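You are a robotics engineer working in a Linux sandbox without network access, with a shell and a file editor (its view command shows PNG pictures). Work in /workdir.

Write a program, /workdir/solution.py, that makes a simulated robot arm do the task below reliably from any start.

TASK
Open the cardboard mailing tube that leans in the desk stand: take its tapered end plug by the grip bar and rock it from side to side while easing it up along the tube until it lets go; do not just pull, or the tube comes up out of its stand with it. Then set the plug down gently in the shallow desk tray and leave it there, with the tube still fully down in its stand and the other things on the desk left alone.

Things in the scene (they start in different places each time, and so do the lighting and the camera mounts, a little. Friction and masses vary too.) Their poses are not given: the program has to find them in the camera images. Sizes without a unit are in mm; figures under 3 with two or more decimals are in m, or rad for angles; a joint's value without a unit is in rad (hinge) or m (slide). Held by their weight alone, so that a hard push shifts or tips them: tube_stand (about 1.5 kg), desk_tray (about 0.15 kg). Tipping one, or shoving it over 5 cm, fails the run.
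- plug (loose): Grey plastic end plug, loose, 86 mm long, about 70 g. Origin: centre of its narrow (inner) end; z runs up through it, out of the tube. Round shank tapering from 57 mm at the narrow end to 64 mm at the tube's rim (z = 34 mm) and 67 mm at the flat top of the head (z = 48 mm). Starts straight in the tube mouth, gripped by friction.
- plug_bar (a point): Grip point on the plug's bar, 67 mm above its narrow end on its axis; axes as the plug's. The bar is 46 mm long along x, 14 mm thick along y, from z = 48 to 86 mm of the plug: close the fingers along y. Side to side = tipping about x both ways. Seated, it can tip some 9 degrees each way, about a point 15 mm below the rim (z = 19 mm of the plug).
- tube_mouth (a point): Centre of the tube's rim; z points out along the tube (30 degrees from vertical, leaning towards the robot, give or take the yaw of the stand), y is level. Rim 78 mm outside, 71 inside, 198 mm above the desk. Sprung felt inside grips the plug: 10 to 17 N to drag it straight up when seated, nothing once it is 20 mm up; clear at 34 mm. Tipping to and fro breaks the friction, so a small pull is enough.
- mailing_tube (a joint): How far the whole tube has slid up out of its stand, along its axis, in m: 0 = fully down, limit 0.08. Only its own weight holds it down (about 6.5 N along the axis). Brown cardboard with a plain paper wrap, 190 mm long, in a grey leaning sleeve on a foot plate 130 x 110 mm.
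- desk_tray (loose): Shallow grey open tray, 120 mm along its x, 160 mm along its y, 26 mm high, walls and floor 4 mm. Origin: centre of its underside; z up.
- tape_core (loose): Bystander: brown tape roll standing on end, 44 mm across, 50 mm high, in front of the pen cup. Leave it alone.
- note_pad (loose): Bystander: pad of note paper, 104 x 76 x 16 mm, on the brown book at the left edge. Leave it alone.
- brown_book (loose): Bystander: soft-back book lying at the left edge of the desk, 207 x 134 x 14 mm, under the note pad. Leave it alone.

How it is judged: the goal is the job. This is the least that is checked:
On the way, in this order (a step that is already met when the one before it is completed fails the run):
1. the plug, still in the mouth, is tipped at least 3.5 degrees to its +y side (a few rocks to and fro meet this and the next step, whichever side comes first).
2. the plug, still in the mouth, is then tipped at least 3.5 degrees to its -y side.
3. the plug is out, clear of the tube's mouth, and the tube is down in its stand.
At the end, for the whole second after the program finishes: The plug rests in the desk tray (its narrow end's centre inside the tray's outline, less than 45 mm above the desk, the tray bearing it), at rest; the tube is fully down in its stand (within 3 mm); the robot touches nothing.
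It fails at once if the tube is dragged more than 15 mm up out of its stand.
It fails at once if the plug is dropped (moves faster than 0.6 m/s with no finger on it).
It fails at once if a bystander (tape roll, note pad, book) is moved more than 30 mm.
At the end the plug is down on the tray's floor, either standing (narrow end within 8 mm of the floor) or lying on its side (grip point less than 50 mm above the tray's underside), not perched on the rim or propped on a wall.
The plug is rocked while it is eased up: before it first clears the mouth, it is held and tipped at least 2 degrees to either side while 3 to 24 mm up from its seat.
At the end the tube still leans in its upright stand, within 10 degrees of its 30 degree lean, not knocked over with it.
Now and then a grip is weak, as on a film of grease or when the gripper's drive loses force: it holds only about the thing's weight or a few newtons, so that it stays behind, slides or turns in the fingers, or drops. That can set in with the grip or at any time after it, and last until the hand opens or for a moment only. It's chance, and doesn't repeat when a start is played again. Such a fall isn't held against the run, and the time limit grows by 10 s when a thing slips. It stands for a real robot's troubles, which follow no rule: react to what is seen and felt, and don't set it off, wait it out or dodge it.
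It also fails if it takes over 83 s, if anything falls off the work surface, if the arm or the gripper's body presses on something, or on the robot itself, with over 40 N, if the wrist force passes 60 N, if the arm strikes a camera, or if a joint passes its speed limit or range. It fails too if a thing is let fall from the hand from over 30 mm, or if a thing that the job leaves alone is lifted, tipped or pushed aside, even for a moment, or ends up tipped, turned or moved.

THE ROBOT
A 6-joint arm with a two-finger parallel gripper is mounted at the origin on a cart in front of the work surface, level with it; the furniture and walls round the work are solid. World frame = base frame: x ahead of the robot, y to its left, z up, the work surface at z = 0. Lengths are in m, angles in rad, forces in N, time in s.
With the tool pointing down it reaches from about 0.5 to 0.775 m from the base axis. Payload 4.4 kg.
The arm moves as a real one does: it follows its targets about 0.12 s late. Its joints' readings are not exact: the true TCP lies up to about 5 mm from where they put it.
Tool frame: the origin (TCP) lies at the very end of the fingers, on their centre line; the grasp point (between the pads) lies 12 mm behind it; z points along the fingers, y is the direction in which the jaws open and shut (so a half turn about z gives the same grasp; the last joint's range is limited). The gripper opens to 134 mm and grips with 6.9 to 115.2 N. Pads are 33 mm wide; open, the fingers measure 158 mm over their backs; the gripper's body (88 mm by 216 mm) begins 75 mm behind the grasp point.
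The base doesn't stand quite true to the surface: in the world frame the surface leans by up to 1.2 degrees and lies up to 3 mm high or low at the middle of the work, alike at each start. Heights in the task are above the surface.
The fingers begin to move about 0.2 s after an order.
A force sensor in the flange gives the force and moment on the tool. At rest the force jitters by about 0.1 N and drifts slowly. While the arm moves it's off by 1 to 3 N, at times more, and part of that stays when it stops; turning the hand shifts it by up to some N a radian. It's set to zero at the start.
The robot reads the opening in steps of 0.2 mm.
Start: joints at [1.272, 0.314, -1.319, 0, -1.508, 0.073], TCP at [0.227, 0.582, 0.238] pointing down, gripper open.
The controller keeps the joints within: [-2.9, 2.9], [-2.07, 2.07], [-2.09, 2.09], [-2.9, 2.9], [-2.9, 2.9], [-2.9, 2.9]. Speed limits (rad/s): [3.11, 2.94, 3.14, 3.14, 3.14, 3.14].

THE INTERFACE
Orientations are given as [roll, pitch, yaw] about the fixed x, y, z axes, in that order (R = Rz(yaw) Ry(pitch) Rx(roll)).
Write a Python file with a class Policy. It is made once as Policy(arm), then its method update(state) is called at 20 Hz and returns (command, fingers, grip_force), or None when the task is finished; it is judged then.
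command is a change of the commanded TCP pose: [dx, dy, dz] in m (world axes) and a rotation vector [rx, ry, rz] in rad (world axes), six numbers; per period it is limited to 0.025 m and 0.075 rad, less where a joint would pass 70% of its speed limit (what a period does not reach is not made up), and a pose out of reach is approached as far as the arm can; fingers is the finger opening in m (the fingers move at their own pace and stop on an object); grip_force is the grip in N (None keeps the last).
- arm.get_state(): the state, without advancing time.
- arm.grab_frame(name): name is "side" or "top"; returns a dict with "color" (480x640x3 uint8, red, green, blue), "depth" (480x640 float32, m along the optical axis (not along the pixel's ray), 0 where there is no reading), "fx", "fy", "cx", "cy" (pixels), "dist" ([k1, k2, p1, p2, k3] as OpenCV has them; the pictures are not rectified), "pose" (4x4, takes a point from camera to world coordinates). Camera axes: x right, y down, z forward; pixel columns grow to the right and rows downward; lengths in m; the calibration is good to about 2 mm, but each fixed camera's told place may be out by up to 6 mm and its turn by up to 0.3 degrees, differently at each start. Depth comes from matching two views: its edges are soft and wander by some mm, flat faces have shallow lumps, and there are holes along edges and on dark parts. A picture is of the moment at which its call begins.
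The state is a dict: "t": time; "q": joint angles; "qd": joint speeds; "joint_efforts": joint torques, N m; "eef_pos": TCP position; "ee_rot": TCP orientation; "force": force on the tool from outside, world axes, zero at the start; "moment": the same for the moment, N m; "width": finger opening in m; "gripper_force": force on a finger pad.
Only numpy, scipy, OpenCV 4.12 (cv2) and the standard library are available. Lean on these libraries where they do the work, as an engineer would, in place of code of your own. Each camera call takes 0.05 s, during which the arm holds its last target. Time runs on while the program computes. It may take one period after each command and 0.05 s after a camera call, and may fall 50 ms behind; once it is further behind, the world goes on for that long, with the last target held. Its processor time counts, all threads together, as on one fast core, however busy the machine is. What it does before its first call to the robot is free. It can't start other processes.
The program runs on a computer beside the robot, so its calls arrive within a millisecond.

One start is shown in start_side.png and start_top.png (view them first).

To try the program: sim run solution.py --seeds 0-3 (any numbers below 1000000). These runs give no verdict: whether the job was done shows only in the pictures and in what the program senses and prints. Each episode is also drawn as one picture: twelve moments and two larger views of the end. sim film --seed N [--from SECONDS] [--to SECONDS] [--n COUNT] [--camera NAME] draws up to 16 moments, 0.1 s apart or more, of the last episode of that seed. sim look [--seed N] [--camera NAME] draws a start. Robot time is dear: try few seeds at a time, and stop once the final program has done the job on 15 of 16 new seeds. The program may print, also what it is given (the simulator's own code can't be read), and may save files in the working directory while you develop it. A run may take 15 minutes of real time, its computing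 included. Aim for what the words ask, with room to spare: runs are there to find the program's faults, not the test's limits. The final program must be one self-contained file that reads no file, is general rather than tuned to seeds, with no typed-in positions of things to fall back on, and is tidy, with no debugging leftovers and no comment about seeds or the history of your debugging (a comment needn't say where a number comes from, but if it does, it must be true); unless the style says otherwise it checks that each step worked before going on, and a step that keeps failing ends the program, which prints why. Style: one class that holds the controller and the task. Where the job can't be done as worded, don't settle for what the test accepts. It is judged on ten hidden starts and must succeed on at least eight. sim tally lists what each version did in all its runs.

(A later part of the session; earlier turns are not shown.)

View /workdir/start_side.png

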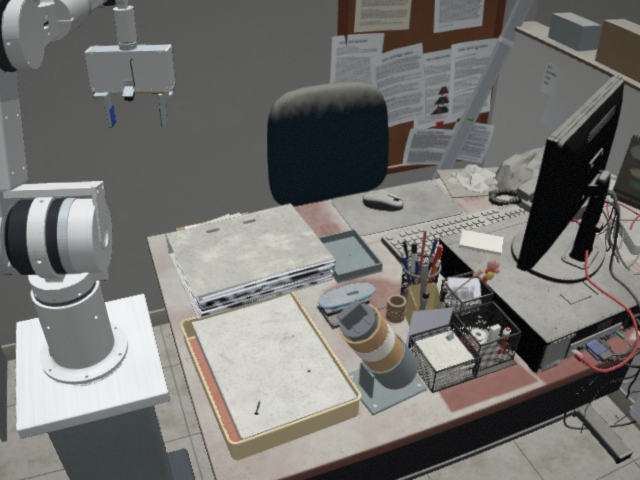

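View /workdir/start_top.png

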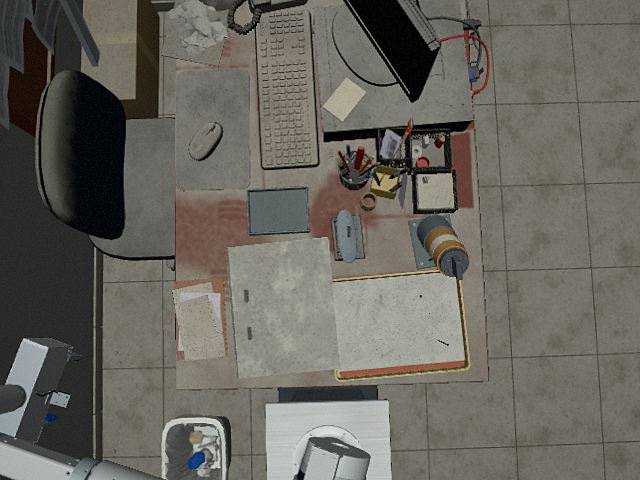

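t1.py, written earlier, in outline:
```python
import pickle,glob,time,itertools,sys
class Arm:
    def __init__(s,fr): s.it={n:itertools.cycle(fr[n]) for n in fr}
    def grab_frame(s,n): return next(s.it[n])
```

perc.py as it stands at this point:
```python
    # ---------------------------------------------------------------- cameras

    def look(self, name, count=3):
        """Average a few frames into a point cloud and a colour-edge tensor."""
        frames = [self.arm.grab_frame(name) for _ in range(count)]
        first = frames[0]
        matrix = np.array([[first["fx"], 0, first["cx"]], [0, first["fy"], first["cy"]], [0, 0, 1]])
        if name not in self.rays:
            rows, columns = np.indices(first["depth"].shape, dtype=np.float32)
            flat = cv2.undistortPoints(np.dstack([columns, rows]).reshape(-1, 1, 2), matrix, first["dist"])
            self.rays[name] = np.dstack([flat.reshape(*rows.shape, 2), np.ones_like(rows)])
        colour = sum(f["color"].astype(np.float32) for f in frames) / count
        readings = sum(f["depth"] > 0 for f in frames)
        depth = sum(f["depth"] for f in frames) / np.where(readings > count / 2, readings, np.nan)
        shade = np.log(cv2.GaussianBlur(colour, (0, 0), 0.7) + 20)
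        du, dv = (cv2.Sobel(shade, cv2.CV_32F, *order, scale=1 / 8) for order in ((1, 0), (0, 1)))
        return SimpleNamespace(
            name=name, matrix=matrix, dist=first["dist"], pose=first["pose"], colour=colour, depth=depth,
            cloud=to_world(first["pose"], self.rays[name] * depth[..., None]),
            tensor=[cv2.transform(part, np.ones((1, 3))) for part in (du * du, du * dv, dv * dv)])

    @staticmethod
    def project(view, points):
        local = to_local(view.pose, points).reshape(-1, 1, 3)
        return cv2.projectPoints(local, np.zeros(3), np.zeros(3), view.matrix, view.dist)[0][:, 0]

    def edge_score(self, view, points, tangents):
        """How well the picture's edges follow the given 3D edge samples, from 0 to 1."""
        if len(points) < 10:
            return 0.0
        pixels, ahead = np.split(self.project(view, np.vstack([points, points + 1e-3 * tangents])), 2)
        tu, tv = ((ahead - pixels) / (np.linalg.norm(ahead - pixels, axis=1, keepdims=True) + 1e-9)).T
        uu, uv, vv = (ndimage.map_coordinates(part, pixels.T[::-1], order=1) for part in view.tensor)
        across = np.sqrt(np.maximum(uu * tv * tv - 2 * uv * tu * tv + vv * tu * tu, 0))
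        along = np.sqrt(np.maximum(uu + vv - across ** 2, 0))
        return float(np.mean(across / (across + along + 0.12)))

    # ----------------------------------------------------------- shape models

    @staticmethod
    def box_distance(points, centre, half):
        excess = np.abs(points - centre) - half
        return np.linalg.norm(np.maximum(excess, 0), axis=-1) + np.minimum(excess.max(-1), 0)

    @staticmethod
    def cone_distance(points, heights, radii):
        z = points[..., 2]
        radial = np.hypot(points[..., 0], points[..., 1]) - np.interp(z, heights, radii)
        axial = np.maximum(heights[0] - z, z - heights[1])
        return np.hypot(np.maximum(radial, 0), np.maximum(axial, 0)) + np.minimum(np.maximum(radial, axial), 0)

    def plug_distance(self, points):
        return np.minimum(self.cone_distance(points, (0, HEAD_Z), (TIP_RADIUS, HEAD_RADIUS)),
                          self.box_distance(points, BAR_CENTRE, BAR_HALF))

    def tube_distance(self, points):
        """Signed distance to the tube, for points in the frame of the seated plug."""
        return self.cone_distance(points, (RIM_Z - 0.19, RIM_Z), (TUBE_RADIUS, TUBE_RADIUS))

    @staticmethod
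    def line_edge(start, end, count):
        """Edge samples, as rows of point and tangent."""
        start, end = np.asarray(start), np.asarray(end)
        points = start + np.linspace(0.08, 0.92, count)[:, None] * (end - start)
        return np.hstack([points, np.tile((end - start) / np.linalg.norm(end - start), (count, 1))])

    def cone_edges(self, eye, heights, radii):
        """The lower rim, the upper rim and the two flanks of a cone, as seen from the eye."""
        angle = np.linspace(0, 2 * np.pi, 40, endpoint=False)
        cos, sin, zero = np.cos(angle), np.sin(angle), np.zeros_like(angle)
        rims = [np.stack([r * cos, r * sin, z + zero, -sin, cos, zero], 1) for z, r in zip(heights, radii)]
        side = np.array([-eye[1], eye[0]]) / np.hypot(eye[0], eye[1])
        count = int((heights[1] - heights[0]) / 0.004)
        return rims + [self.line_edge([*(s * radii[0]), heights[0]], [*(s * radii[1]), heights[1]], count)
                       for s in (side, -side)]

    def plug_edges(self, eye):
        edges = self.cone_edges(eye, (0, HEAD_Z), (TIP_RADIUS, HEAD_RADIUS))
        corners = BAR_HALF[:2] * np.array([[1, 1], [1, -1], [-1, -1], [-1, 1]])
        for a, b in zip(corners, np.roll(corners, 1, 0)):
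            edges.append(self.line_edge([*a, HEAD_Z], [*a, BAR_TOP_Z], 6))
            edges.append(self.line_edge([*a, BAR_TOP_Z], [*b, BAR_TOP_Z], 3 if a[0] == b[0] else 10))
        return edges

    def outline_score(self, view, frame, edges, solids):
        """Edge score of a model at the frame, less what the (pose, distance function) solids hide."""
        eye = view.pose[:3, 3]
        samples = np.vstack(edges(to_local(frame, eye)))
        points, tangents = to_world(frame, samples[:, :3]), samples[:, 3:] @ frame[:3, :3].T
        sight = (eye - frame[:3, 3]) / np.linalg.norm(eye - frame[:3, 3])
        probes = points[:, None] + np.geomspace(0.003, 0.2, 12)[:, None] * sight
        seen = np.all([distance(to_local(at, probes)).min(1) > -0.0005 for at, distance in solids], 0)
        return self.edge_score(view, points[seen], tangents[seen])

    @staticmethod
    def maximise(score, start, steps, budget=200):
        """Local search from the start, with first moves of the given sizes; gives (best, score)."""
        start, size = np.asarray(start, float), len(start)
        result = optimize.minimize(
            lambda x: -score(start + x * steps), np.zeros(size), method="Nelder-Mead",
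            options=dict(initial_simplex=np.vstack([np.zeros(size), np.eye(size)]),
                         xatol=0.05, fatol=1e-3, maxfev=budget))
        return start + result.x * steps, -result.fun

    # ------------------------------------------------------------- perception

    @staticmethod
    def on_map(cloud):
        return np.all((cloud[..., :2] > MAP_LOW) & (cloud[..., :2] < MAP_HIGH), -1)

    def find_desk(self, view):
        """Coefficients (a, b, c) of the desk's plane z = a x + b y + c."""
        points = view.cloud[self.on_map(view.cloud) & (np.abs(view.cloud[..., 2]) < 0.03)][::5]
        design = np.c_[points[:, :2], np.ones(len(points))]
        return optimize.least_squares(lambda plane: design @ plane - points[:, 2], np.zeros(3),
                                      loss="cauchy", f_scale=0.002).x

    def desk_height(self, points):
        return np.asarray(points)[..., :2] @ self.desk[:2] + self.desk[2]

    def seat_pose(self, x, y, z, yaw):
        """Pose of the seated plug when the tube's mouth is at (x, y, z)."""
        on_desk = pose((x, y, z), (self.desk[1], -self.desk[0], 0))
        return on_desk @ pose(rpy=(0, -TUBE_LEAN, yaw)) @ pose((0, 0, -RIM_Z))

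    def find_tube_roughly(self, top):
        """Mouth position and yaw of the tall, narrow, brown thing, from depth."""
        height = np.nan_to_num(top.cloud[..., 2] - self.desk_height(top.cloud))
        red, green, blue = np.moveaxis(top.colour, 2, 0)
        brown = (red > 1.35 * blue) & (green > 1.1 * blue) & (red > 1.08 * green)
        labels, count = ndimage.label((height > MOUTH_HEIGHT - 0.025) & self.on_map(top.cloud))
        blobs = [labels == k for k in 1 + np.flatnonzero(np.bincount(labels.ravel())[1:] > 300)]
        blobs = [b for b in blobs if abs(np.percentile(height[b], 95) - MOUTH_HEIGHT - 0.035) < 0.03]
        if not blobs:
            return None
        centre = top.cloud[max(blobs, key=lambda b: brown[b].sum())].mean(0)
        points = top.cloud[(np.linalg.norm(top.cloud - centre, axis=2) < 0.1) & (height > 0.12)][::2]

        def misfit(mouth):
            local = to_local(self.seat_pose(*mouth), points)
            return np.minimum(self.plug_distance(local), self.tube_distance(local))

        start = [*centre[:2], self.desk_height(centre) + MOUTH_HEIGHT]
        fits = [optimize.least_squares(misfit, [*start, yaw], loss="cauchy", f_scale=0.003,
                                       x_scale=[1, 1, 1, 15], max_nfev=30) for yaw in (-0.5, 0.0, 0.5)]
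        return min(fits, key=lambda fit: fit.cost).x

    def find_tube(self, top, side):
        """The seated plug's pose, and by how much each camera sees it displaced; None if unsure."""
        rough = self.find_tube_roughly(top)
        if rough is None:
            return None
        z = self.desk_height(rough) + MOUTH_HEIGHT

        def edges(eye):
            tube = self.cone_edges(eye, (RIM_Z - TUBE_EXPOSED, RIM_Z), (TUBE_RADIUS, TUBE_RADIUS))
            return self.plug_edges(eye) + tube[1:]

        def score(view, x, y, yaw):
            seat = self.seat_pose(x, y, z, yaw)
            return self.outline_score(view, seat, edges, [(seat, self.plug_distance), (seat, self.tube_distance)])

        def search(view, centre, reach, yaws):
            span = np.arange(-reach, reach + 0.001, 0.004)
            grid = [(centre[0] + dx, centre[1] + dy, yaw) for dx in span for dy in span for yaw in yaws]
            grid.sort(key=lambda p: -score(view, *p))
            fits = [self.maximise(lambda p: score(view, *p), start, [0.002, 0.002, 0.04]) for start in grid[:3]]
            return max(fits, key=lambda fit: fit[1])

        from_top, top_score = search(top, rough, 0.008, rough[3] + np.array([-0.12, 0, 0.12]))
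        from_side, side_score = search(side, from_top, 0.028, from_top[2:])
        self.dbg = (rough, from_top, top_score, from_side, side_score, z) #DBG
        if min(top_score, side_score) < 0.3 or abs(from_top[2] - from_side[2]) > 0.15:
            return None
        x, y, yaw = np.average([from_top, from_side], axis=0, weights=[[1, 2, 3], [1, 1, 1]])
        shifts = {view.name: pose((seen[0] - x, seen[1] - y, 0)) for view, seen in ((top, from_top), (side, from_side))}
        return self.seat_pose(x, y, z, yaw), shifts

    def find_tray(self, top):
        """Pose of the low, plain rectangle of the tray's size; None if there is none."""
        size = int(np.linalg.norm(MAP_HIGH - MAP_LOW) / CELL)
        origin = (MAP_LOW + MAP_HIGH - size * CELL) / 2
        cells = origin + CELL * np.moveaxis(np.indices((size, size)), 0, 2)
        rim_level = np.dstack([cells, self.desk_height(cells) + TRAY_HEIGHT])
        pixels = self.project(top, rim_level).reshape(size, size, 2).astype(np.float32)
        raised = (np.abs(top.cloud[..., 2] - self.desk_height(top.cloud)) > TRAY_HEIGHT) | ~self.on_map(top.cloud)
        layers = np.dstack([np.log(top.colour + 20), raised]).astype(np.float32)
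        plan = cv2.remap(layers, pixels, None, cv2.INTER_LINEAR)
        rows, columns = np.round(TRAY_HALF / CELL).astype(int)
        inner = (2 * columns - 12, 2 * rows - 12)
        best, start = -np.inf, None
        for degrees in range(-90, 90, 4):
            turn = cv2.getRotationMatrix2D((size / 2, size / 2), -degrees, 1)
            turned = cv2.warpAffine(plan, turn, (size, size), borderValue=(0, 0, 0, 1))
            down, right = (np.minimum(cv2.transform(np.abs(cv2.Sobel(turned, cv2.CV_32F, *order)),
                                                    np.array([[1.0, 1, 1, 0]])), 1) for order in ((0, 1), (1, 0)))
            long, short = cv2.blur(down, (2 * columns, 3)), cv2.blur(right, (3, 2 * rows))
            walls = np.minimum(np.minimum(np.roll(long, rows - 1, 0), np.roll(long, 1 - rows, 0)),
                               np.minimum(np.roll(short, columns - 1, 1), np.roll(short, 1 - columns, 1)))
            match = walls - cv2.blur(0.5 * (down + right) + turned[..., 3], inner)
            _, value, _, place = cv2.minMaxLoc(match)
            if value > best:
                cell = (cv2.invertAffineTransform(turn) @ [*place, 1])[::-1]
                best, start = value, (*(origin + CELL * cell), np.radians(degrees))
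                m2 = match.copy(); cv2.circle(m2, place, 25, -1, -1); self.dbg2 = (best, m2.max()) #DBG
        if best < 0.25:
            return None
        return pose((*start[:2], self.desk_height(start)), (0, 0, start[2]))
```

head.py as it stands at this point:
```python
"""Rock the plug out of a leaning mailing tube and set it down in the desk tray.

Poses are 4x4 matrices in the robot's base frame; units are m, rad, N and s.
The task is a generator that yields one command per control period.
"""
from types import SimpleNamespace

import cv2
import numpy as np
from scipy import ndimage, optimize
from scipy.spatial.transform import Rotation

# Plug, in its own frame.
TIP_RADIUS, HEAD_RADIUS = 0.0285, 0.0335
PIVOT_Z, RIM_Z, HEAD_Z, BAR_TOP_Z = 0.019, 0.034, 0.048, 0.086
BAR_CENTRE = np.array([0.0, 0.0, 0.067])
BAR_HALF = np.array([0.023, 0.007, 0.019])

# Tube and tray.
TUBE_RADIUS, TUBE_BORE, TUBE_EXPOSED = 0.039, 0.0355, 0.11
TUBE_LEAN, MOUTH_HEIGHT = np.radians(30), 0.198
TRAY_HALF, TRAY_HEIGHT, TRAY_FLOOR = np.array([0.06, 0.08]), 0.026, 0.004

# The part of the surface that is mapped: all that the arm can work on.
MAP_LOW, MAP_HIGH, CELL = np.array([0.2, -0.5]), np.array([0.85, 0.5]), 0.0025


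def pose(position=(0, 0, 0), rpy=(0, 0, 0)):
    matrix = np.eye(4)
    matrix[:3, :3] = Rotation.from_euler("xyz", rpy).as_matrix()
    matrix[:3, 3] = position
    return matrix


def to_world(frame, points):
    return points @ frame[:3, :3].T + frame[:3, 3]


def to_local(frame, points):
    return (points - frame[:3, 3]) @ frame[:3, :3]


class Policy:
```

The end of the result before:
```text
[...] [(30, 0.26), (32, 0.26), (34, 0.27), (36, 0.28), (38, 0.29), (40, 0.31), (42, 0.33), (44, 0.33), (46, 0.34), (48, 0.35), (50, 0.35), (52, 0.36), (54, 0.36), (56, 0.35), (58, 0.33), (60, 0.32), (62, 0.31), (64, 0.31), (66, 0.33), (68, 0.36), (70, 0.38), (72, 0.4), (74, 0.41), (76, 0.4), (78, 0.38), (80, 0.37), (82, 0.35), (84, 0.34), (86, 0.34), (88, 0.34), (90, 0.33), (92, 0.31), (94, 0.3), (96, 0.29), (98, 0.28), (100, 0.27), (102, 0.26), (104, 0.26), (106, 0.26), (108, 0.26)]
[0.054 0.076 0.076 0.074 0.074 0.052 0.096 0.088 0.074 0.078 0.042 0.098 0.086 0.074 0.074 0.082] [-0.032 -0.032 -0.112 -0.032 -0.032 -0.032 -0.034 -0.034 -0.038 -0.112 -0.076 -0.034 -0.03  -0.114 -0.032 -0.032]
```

```bash
cd /workdir; python3 - <<'E'
s=open('perc.py').read()
s=s.replace('''        def edges(eye):
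            tube = self.cone_edges(eye, (RIM_Z - TUBE_EXPOSED, RIM_Z), (TUBE_RADIUS, TUBE_RADIUS))
            return self.plug_edges(eye) + tube[1:]

''','').replace('''seat, edges, [(seat''','''seat, lambda eye: self.plug_edges(eye) + self.tube_edges(eye),
                                      [(seat''')
s=s.replace('''    def outline_score''','''    def tube_edges(self, eye):
        radii = (TUBE_RADIUS, TUBE_RADIUS)
        return (self.cone_edges(eye, (RIM_Z - TUBE_EXPOSED, RIM_Z), radii)[1:]
                + self.cone_edges(eye, RIM_Z - WRAP_BELOW_RIM, radii)[:2])

    def outline_score''')
open('perc.py','w').write(s)
s=open('head.py').read()
s=s.replace("TUBE_LEAN, M","WRAP_BELOW_RIM = np.array([0.070, 0.033])  # the paper wrap's edges, measured in pictures\nTUBE_LEAN, M")
open('head.py','w').write(s)
E
python3 t1.py | sed 's/desk.*top/top/; s/tray.*//'
```

```text
0 top [0.5812 0.0994 0.0501] rough [-0.0029  0.0022  0.0047  0.125 ] side [-0.0106 -0.0077  0.0353] 0.56 0.53 
1 top [0.5736 0.1295 0.0474] rough [-0.0014  0.004  -0.0038  0.0663] side [ 0.0043 -0.0184  0.0854] 0.52 0.55 
2 top [ 0.5803  0.1478 -0.0164] rough [ 0.0001 -0.0012 -0.0029  0.022 ] side [-0.0033  0.0002  0.0152] 0.55 0.59 
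3 top [ 0.585   0.1008 -0.1537] rough [ 0.0021  0.0041 -0.0007  0.0239] side [ 0.001  -0.0026  0.0492] 0.57 0.57 
4 top [ 0.5703  0.1203 -0.1389] rough [ 0.0011  0.0015 -0.0081  0.0802] side [ 0.0008 -0.0121  0.0225] 0.56 0.57 
5 top [0.5773 0.1531 0.1459] rough [-0.      0.0037 -0.0078 -0.0006] side [-0.0028 -0.0029  0.1133] 0.53 0.63 
6 top [ 0.6015  0.1094 -0.0672] rough [ 0.0003 -0.0006 -0.0058 -0.032 ] side [ 0.0056 -0.0012  0.0336] 0.52 0.58 
7 top [0.6068 0.1194 0.0323] rough [-0.0009  0.0038 -0.0028  0.024 ] side [-0.0038 -0.0007  0.0331] 0.54 0.58 
11 top [ 0.5777  0.1503 -0.2226] rough [ 0.0033  0.0033 -0.0091  0.019 ] side [0.0085 0.0037 0.0002] 0.53 0.51 
14 top [ 0.4847 -0.2624  0.0037] rough [-0.002   0.0033  0.0039 -0.1264] side [-0.0024 -0.0106  0.0167] 0.59 0.51 
15 top [ 0.4929 -0.2534  0.0194] rough [-0.0002  0.0012  0.0047 -0.0244] side [-0.0028 -0.0052 -0.0598] 0.54 0.51 
17 top [ 0.5977  0.1257 -0.1344] rough [ 0.0017  0.0018 -0.0021 -0.0214] side [-0.004  -0.0203  0.0787] 0.52 0.57 
20 top [ 0.49   -0.3081  0.0214] rough [-0.0004 -0.0004  0.0014 -0.0322] side [ 0.0035  0.0049 -0.008 ] 0.52 0.42 
22 top [ 0.4829 -0.266   0.1399] rough [ 0.0003 -0.0018 -0.0037 -0.0362] side [ 0.0018  0.0031 -0.0658] 0.58 0.50 
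28 top [ 0.4924 -0.2882  0.1004] rough [-0.0007 -0.      0.0048 -0.0291] side [-0.0075 -0.014  -0.075 ] 0.55 0.50 
29 top [ 0.4869 -0.2713 -0.148 ] rough [ 0.0007  0.0001 -0.0042  0.0212] side [ 0.0021 -0.0008 -0.0207] 0.59 0.47
```

```bash
cd /workdir; sed -i 's/ or abs(from_top\[2\] - from_side\[2\]) > 0.15//; s/\[\[1, 2, 3\], \[1, 1, 1\]\]/[[1, 2, 6], [1, 1, 1]]/' perc.py
cat > exp1.py <<'E'
    def __init__(self, arm):
        self.arm, self.rays = arm, {}
        self.opening, self.squeeze = 0.05, 50
        self.task = self.run(); self.L=[]; self.tag=''; self.x=None; self.V={}
    def update(self, state):
        self.state = state; self.hand = pose(state['eef_pos'], state['ee_rot'])
        self.L.append((self.tag,state,getattr(self,'target',None),self.x))
        r = next(self.task, None)
        if r is None or len(self.L)%100==0:
            import pickle; pickle.dump((self.L,self.V,self.seat,self.shifts,self.desk),open('/workdir/log_%d.pkl'%(self.seat[1,3]<0),'wb'))
        return r
    def step(self, goal=None):
        goal = self.target if goal is None else goal
        c = np.r_[goal[:3,3]-self.target[:3,3], Rotation.from_matrix(goal[:3,:3]@self.target[:3,:3].T).as_rotvec()]
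        self.target = goal
        yield c, self.opening, self.squeeze
    def wait(self, s):
        F=[]
        for _ in range(round(s/.05)):
            yield from self.step(); F.append(self.state['force'])
        return np.mean(F,0)
    def move(self, goal, speed=.2, guard=None):
        a=self.target; d=goal[:3,3]-a[:3,3]; r=Rotation.from_matrix(goal[:3,:3]@a[:3,:3].T).as_rotvec()
        n=int(max(np.linalg.norm(d)/speed,np.linalg.norm(r)/.6,.4)/.05)
        for k in range(1,n+1):
            s=.5-.5*np.cos(np.pi*k/n); g=pose(a[:3,3]+s*d); g[:3,:3]=Rotation.from_rotvec(s*r).as_matrix()@a[:3,:3]
            yield from self.step(g)
            if guard and guard(): return True
    def snap(self,n): self.V[n]=({c:[self.arm.grab_frame(c) for _ in range(2)] for c in('side','top')},self.hand)
    def run(self):
        self.target=self.hand
        self.snap('start')
        top,side=self.look('top',4),self.look('side',4)
        self.desk=(self.find_desk(top)+self.find_desk(side))/2; self.desk[2]-=.7*self.desk_height([.6,0])
        seat,self.shifts=self.find_tube(top,side); self.seat=seat; tray=self.shifts['top']; tray=np.linalg.inv(tray)@self.find_tray(top)
        grip=pose((0,0,.070),(np.pi,np.radians(8),0))@pose((0,0,.012))
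        self.tag='go'
        yield from self.move(pose((0,0,.07))@self.target)
        yield from self.move(seat@pose((0,0,.08))@grip,.25)
        self.tag='in'
        yield from self.wait(.4)
        yield from self.move(seat@grip,.05)
        self.tag='close'
        yield from self.wait(.6); f0=yield from self.wait(.4)
        R=seat[:3,:3]
        while self.opening>.008:
            self.opening-=.0006; yield from self.step()
            f=(self.state['force']-f0)@R
            if abs(f[1])>1.2: break
        off=np.sign(f[1])*max(self.state['width']-.014,0)/2; print('off',off,self.state['width'])
        self.opening=self.state['width']; self.tag='centre'
        seat=seat@pose((0,off,0)); self.seat=seat
        yield from self.move(seat@grip,.02)
        yield from self.wait(.4); f0=yield from self.wait(.4)
        self.opening=0; self.tag='grip'
        yield from self.wait(1.); self.snap('grip')
        self.tag='rock'; o=np.zeros(3); t=0; ff=np.zeros(3)
        while t<40:
            t+=.05; th=np.radians(6)*np.sin(2*np.pi*t/2)*min(1,t/.4)
            ff+=.3*((self.state['force']-f0)@R-ff)
            o[:2]+=.05*np.clip(.001*ff[:2],-.004,.004)
            o[2]+=.05*np.clip(.0015*((3.5 if t>2 else 0)+ff[2]),-.003,.003)
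            self.x=(th,o.copy(),f0)
            yield from self.step(seat@pose((o[0],o[1],PIVOT_Z),(th,0,0))@pose((0,0,o[2]-PIVOT_Z))@grip)
            if round(t/.05)%20==0:
                if o[2]>.026:break
        self.tag='out'; yield from self.wait(.4); self.snap('free')
        yield from self.move(seat@pose((o[0],o[1],.06))@grip,.03)
        yield from self.wait(.5); self.snap('out'); self.tag='carry'
        yield from self.move(pose((0,0,.04))@self.target,.1)
        yaw=np.arctan2(tray[1,0],tray[0,0])
        yield from self.move(tray@pose((0,0,.25))@grip,.2)
        yield from self.move(tray@pose((0,0,.07))@grip,.15)
        yield from self.wait(.5); self.snap('over'); self.tag='down'
        yield from self.move(tray@pose((0,0,.025))@grip,.06)
        yield from self.wait(.4); f0=yield from self.wait(.3); self.snap('low');self.x=(0,o,f0)
        for k in range(90):
            yield from self.step(pose((0,0,-.0005))@self.target)
            if self.state['force'][2]-f0[2]>3:break
        print('touch',to_local(tray,(self.hand@np.linalg.inv(grip))[:3,3]))
        self.tag='rel'; yield from self.wait(.5); self.opening=.05; yield from self.wait(.8)
        yield from self.move(pose((0,0,.2))@self.target,.15); self.snap('end')
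E
cat head.py exp1.py perc.py > e1.py; sim run e1.py --seeds 1,14
cat > lg.py <<'E'
import pickle,sys
exec(open('head.py').read()+'    pass')
np.set_printoptions(precision=1,suppress=True,linewidth=200,floatmode='fixed',sign=' ')
L,V,S,sh,desk=pickle.load(open(sys.argv[1],'rb'))
L=[l for l in L if l[0] not in('','go')]
grip=pose((0,0,.070),(np.pi,np.radians(8),0))@pose((0,0,.012));inv=np.linalg.inv
i0=[l[0] for l in L].index('grip');R=S[:3,:3]
F=np.array([l[1]['force'] for l in L])@R;M=np.array([l[1]['moment'] for l in L])@R;F-=F[i0-6:i0].mean(0);M-=M[i0-6:i0].mean(0)
def rel(H):
    P=inv(S)@H@inv(grip);return np.r_[(to_world(P,np.array([0,0,.019]))-[0,0,.019])*1e3,Rotation.from_matrix(P[:3,:3]).as_rotvec(degrees=True)]
P=np.array([rel(pose(l[1]['eef_pos'],l[1]['ee_rot'])) for l in L]);C=np.array([rel(l[2]) for l in L]);t=np.array([l[1]['t'] for l in L])
W=np.array([[l[1]['width']*1e3,l[1]['gripper_force']] for l in L])
def plot(Y,lo,hi,name,st):
    im=np.full((260,1900,3),255,'u1');x=(t-t[0])/(t[-1]-t[0])*1850+45;f=lambda y:255-(np.clip(y,lo,hi)-lo)/(hi-lo)*250
    for g in np.arange(lo,hi,st):cv2.line(im,(45,int(f(g))),(1900,int(f(g))),(220,)*3);cv2.putText(im,'%.3g'%round(g,3),(0,int(f(g))),0,.4,(0,0,0))
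    for i in range(1,len(L)):
        if L[i][0]!=L[i-1][0]:cv2.line(im,(int(x[i]),0),(int(x[i]),260),(150,)*3);cv2.putText(im,L[i][0]+'%.0f'%t[i],(int(x[i]),250),0,.4,(0,0,0))
    for y,c in zip(Y.T,[(0,0,255),(0,160,0),(255,0,0),(150,150,255),(120,230,120),(255,180,150)]):cv2.polylines(im,[np.c_[x,f(y)].astype('i4')],False,c,1,16)
    return cv2.putText(im,name,(60,20),0,.6,(0,0,0))
cv2.imwrite(sys.argv[2],np.vstack([plot(F,-10,10,'F',2),plot(M,-1,1,'M',.2),plot(np.c_[P[:,:3],C[:,:3]],-6,28,'pos',2),plot(np.c_[P[:,3:],C[:,3:]],-8,8,'ang',2),plot(W,0,60,'w',10)]))
E
python3 lg.py log_0.pkl pics/a.png; python3 lg.py log_1.pkl pics/b.png
```

View /workdir/pics/a.png

View /workdir/pics/b.png

```text
seed 1: ran (39.18 s, 1.43 s of it while the program computed)
  peaks (forces smoothed over 0.04 s; joint_speed as a share of its limit): {'wrist_N': 14.29, 'joint_speed': 0.23}
  printed:
    off -0.002006 0.018012
    touch [7.40200304e-05 3.58732829e-05 6.53402050e-03]
seed 14: ran (39.72 s, 1.42 s of it while the program computed)
  peaks (forces smoothed over 0.04 s; joint_speed as a share of its limit): {'wrist_N': 11.12, 'joint_speed': 0.43}
  printed:
    off -0.006193 0.026386
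    touch [0.00761271 0.00546584 0.0106362 ]
seed 1 drawn, picture: /workdir/pics/film_19_1.png
seed 14 drawn, picture: /workdir/pics/film_19_14.png
2 run
```

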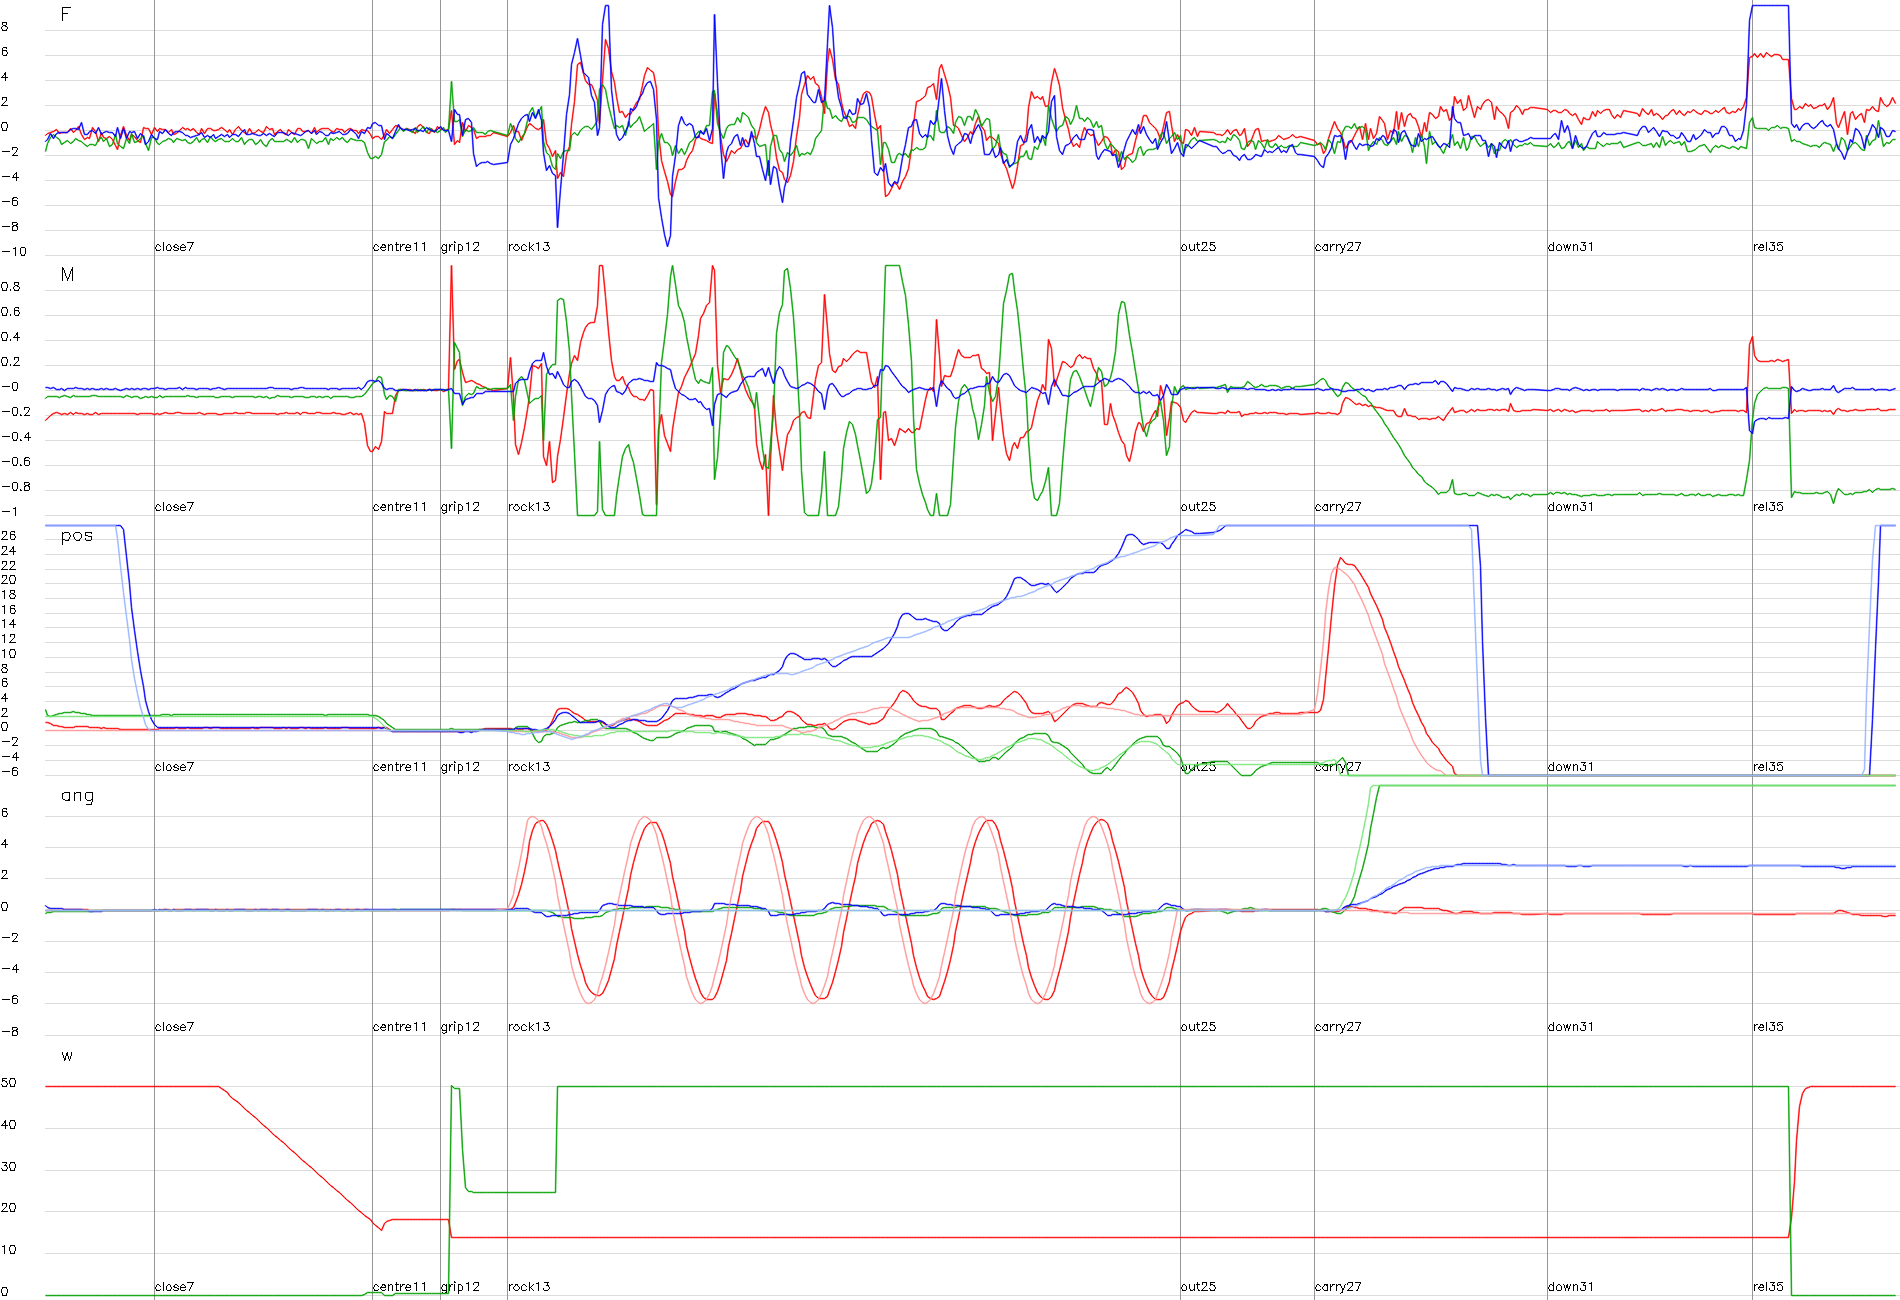

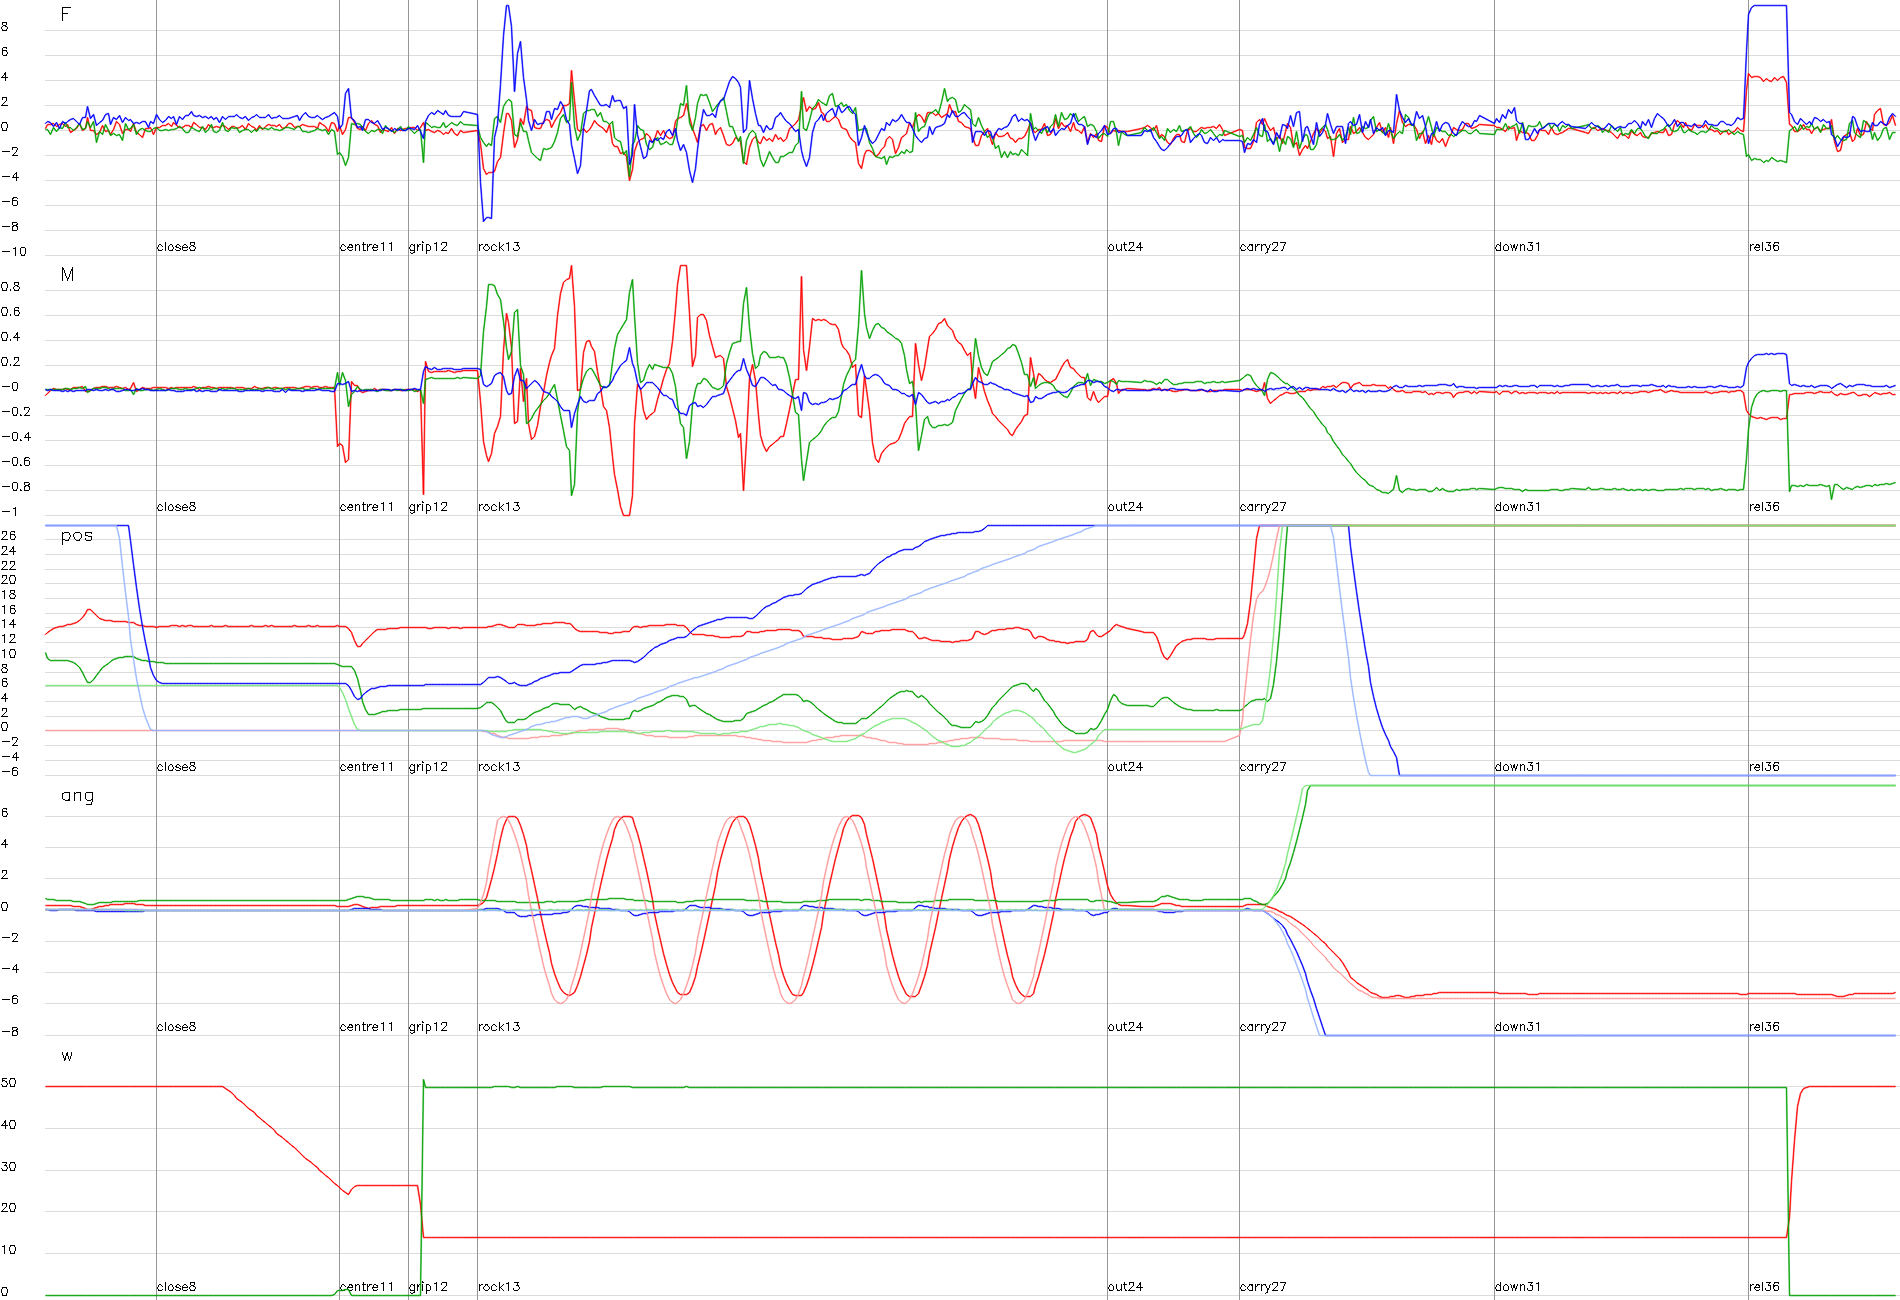

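View /workdir/pics/film_19_14.png

```bash
cd /workdir; cp log_0.pkl A0.pkl; cp log_1.pkl A1.pkl; cat > t3.py <<'E'
from t1 import *
rows=[]
for n in('A0','A1'):
    L,V,S,sh,desk=pickle.load(open(n+'.pkl','rb'))
    p=Policy();p.rays={}
    for cam in('side','top'):
      row=[]
      for k in('grip','free','out','over','low','end'):
        p.arm=Arm(V[k][0]);v=p.look(cam,2);H=V[k if k!='end' else 'low'][1]
        row.append(draw(p,v,H[None,:3,3],H[:3,3],80,2))
      rows.append(np.hstack(row))
    i=[l[0] for l in L].index('centre');st=[l[1] for l in L]
    print(st[i]['force']-st[i-12]['force'],st[i]['moment']-st[i-12]['moment'],[round(s['gripper_force'],2) for s in st[i-8:i+20]])
cv2.imwrite('pics/z.png',np.vstack(rows))
E
python3 t3.py
```

View /workdir/pics/z.png

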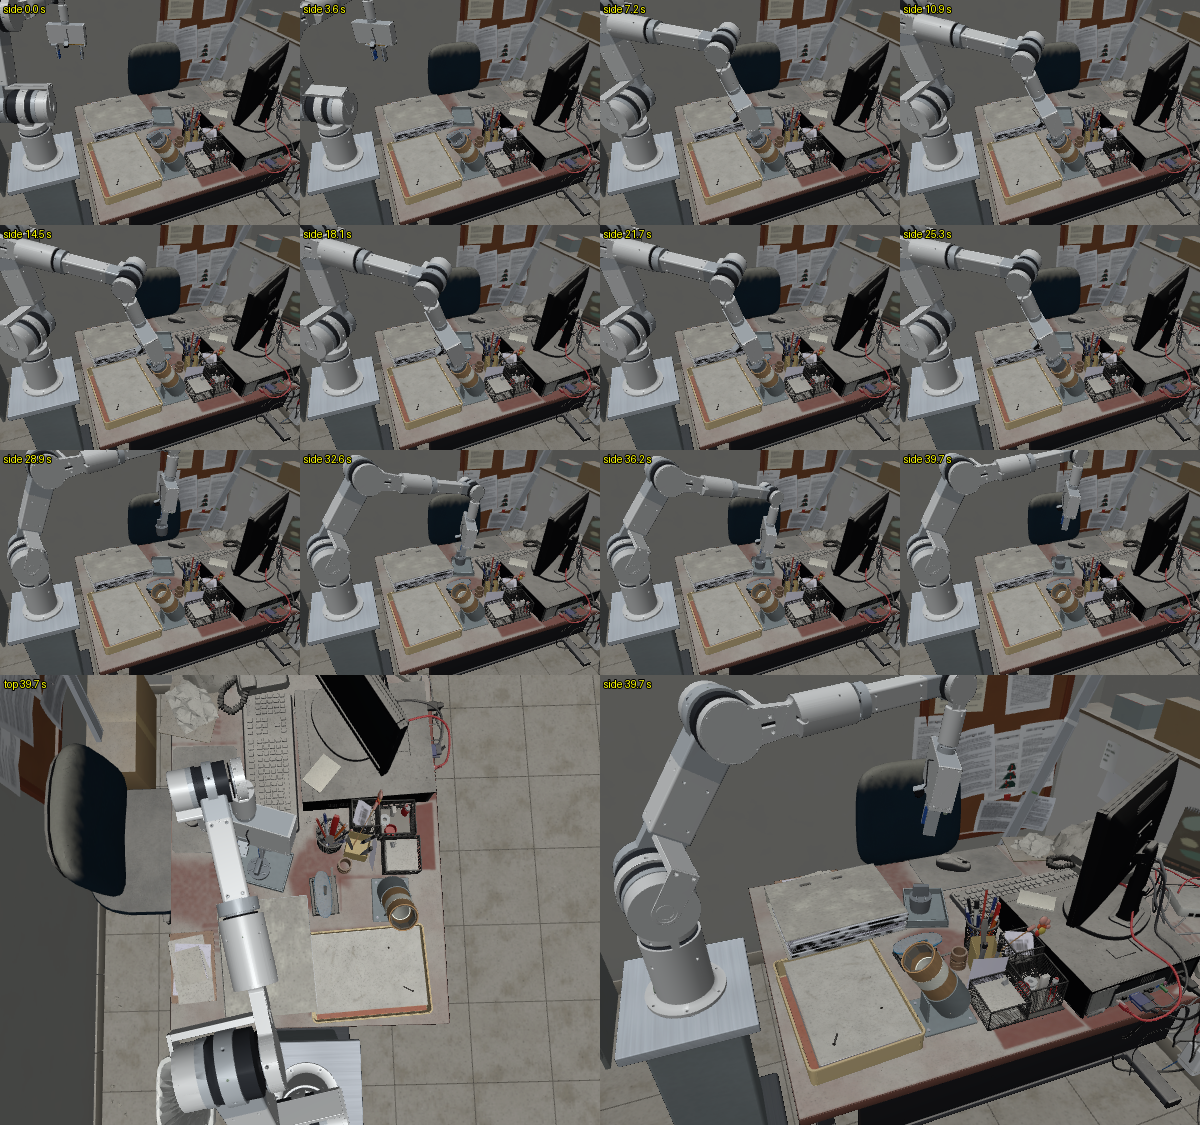

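```text
[-0.8556 -1.5159  0.1636] [-0.3083  0.0876 -0.09  ] [0.0, 0.0, 0.0, 0.0, 0.0, 0.18, 0.63, 0.68, 0.69, 0.67, 0.64, 0.5, 0.0, 0.0, 0.0, 0.0, 0.32, 0.39, 0.41, 0.4, 0.4, 0.39, 0.39, 0.39, 0.39, 0.39, 0.39, 0.39]
[ 0.6205 -1.6453 -1.1301] [-0.4197  0.0317 -0.1853] [0.0, 0.0, 0.0, 0.0, 0.0, 0.0, 0.01, 0.99, 0.96, 1.0, 1.25, 1.23, 0.0, 0.0, 0.0, 0.0, 0.0, 0.0, 0.0, 0.0, 0.0, 0.0, 0.0, 0.0, 0.0, 0.0, 0.0, 0.0]
```

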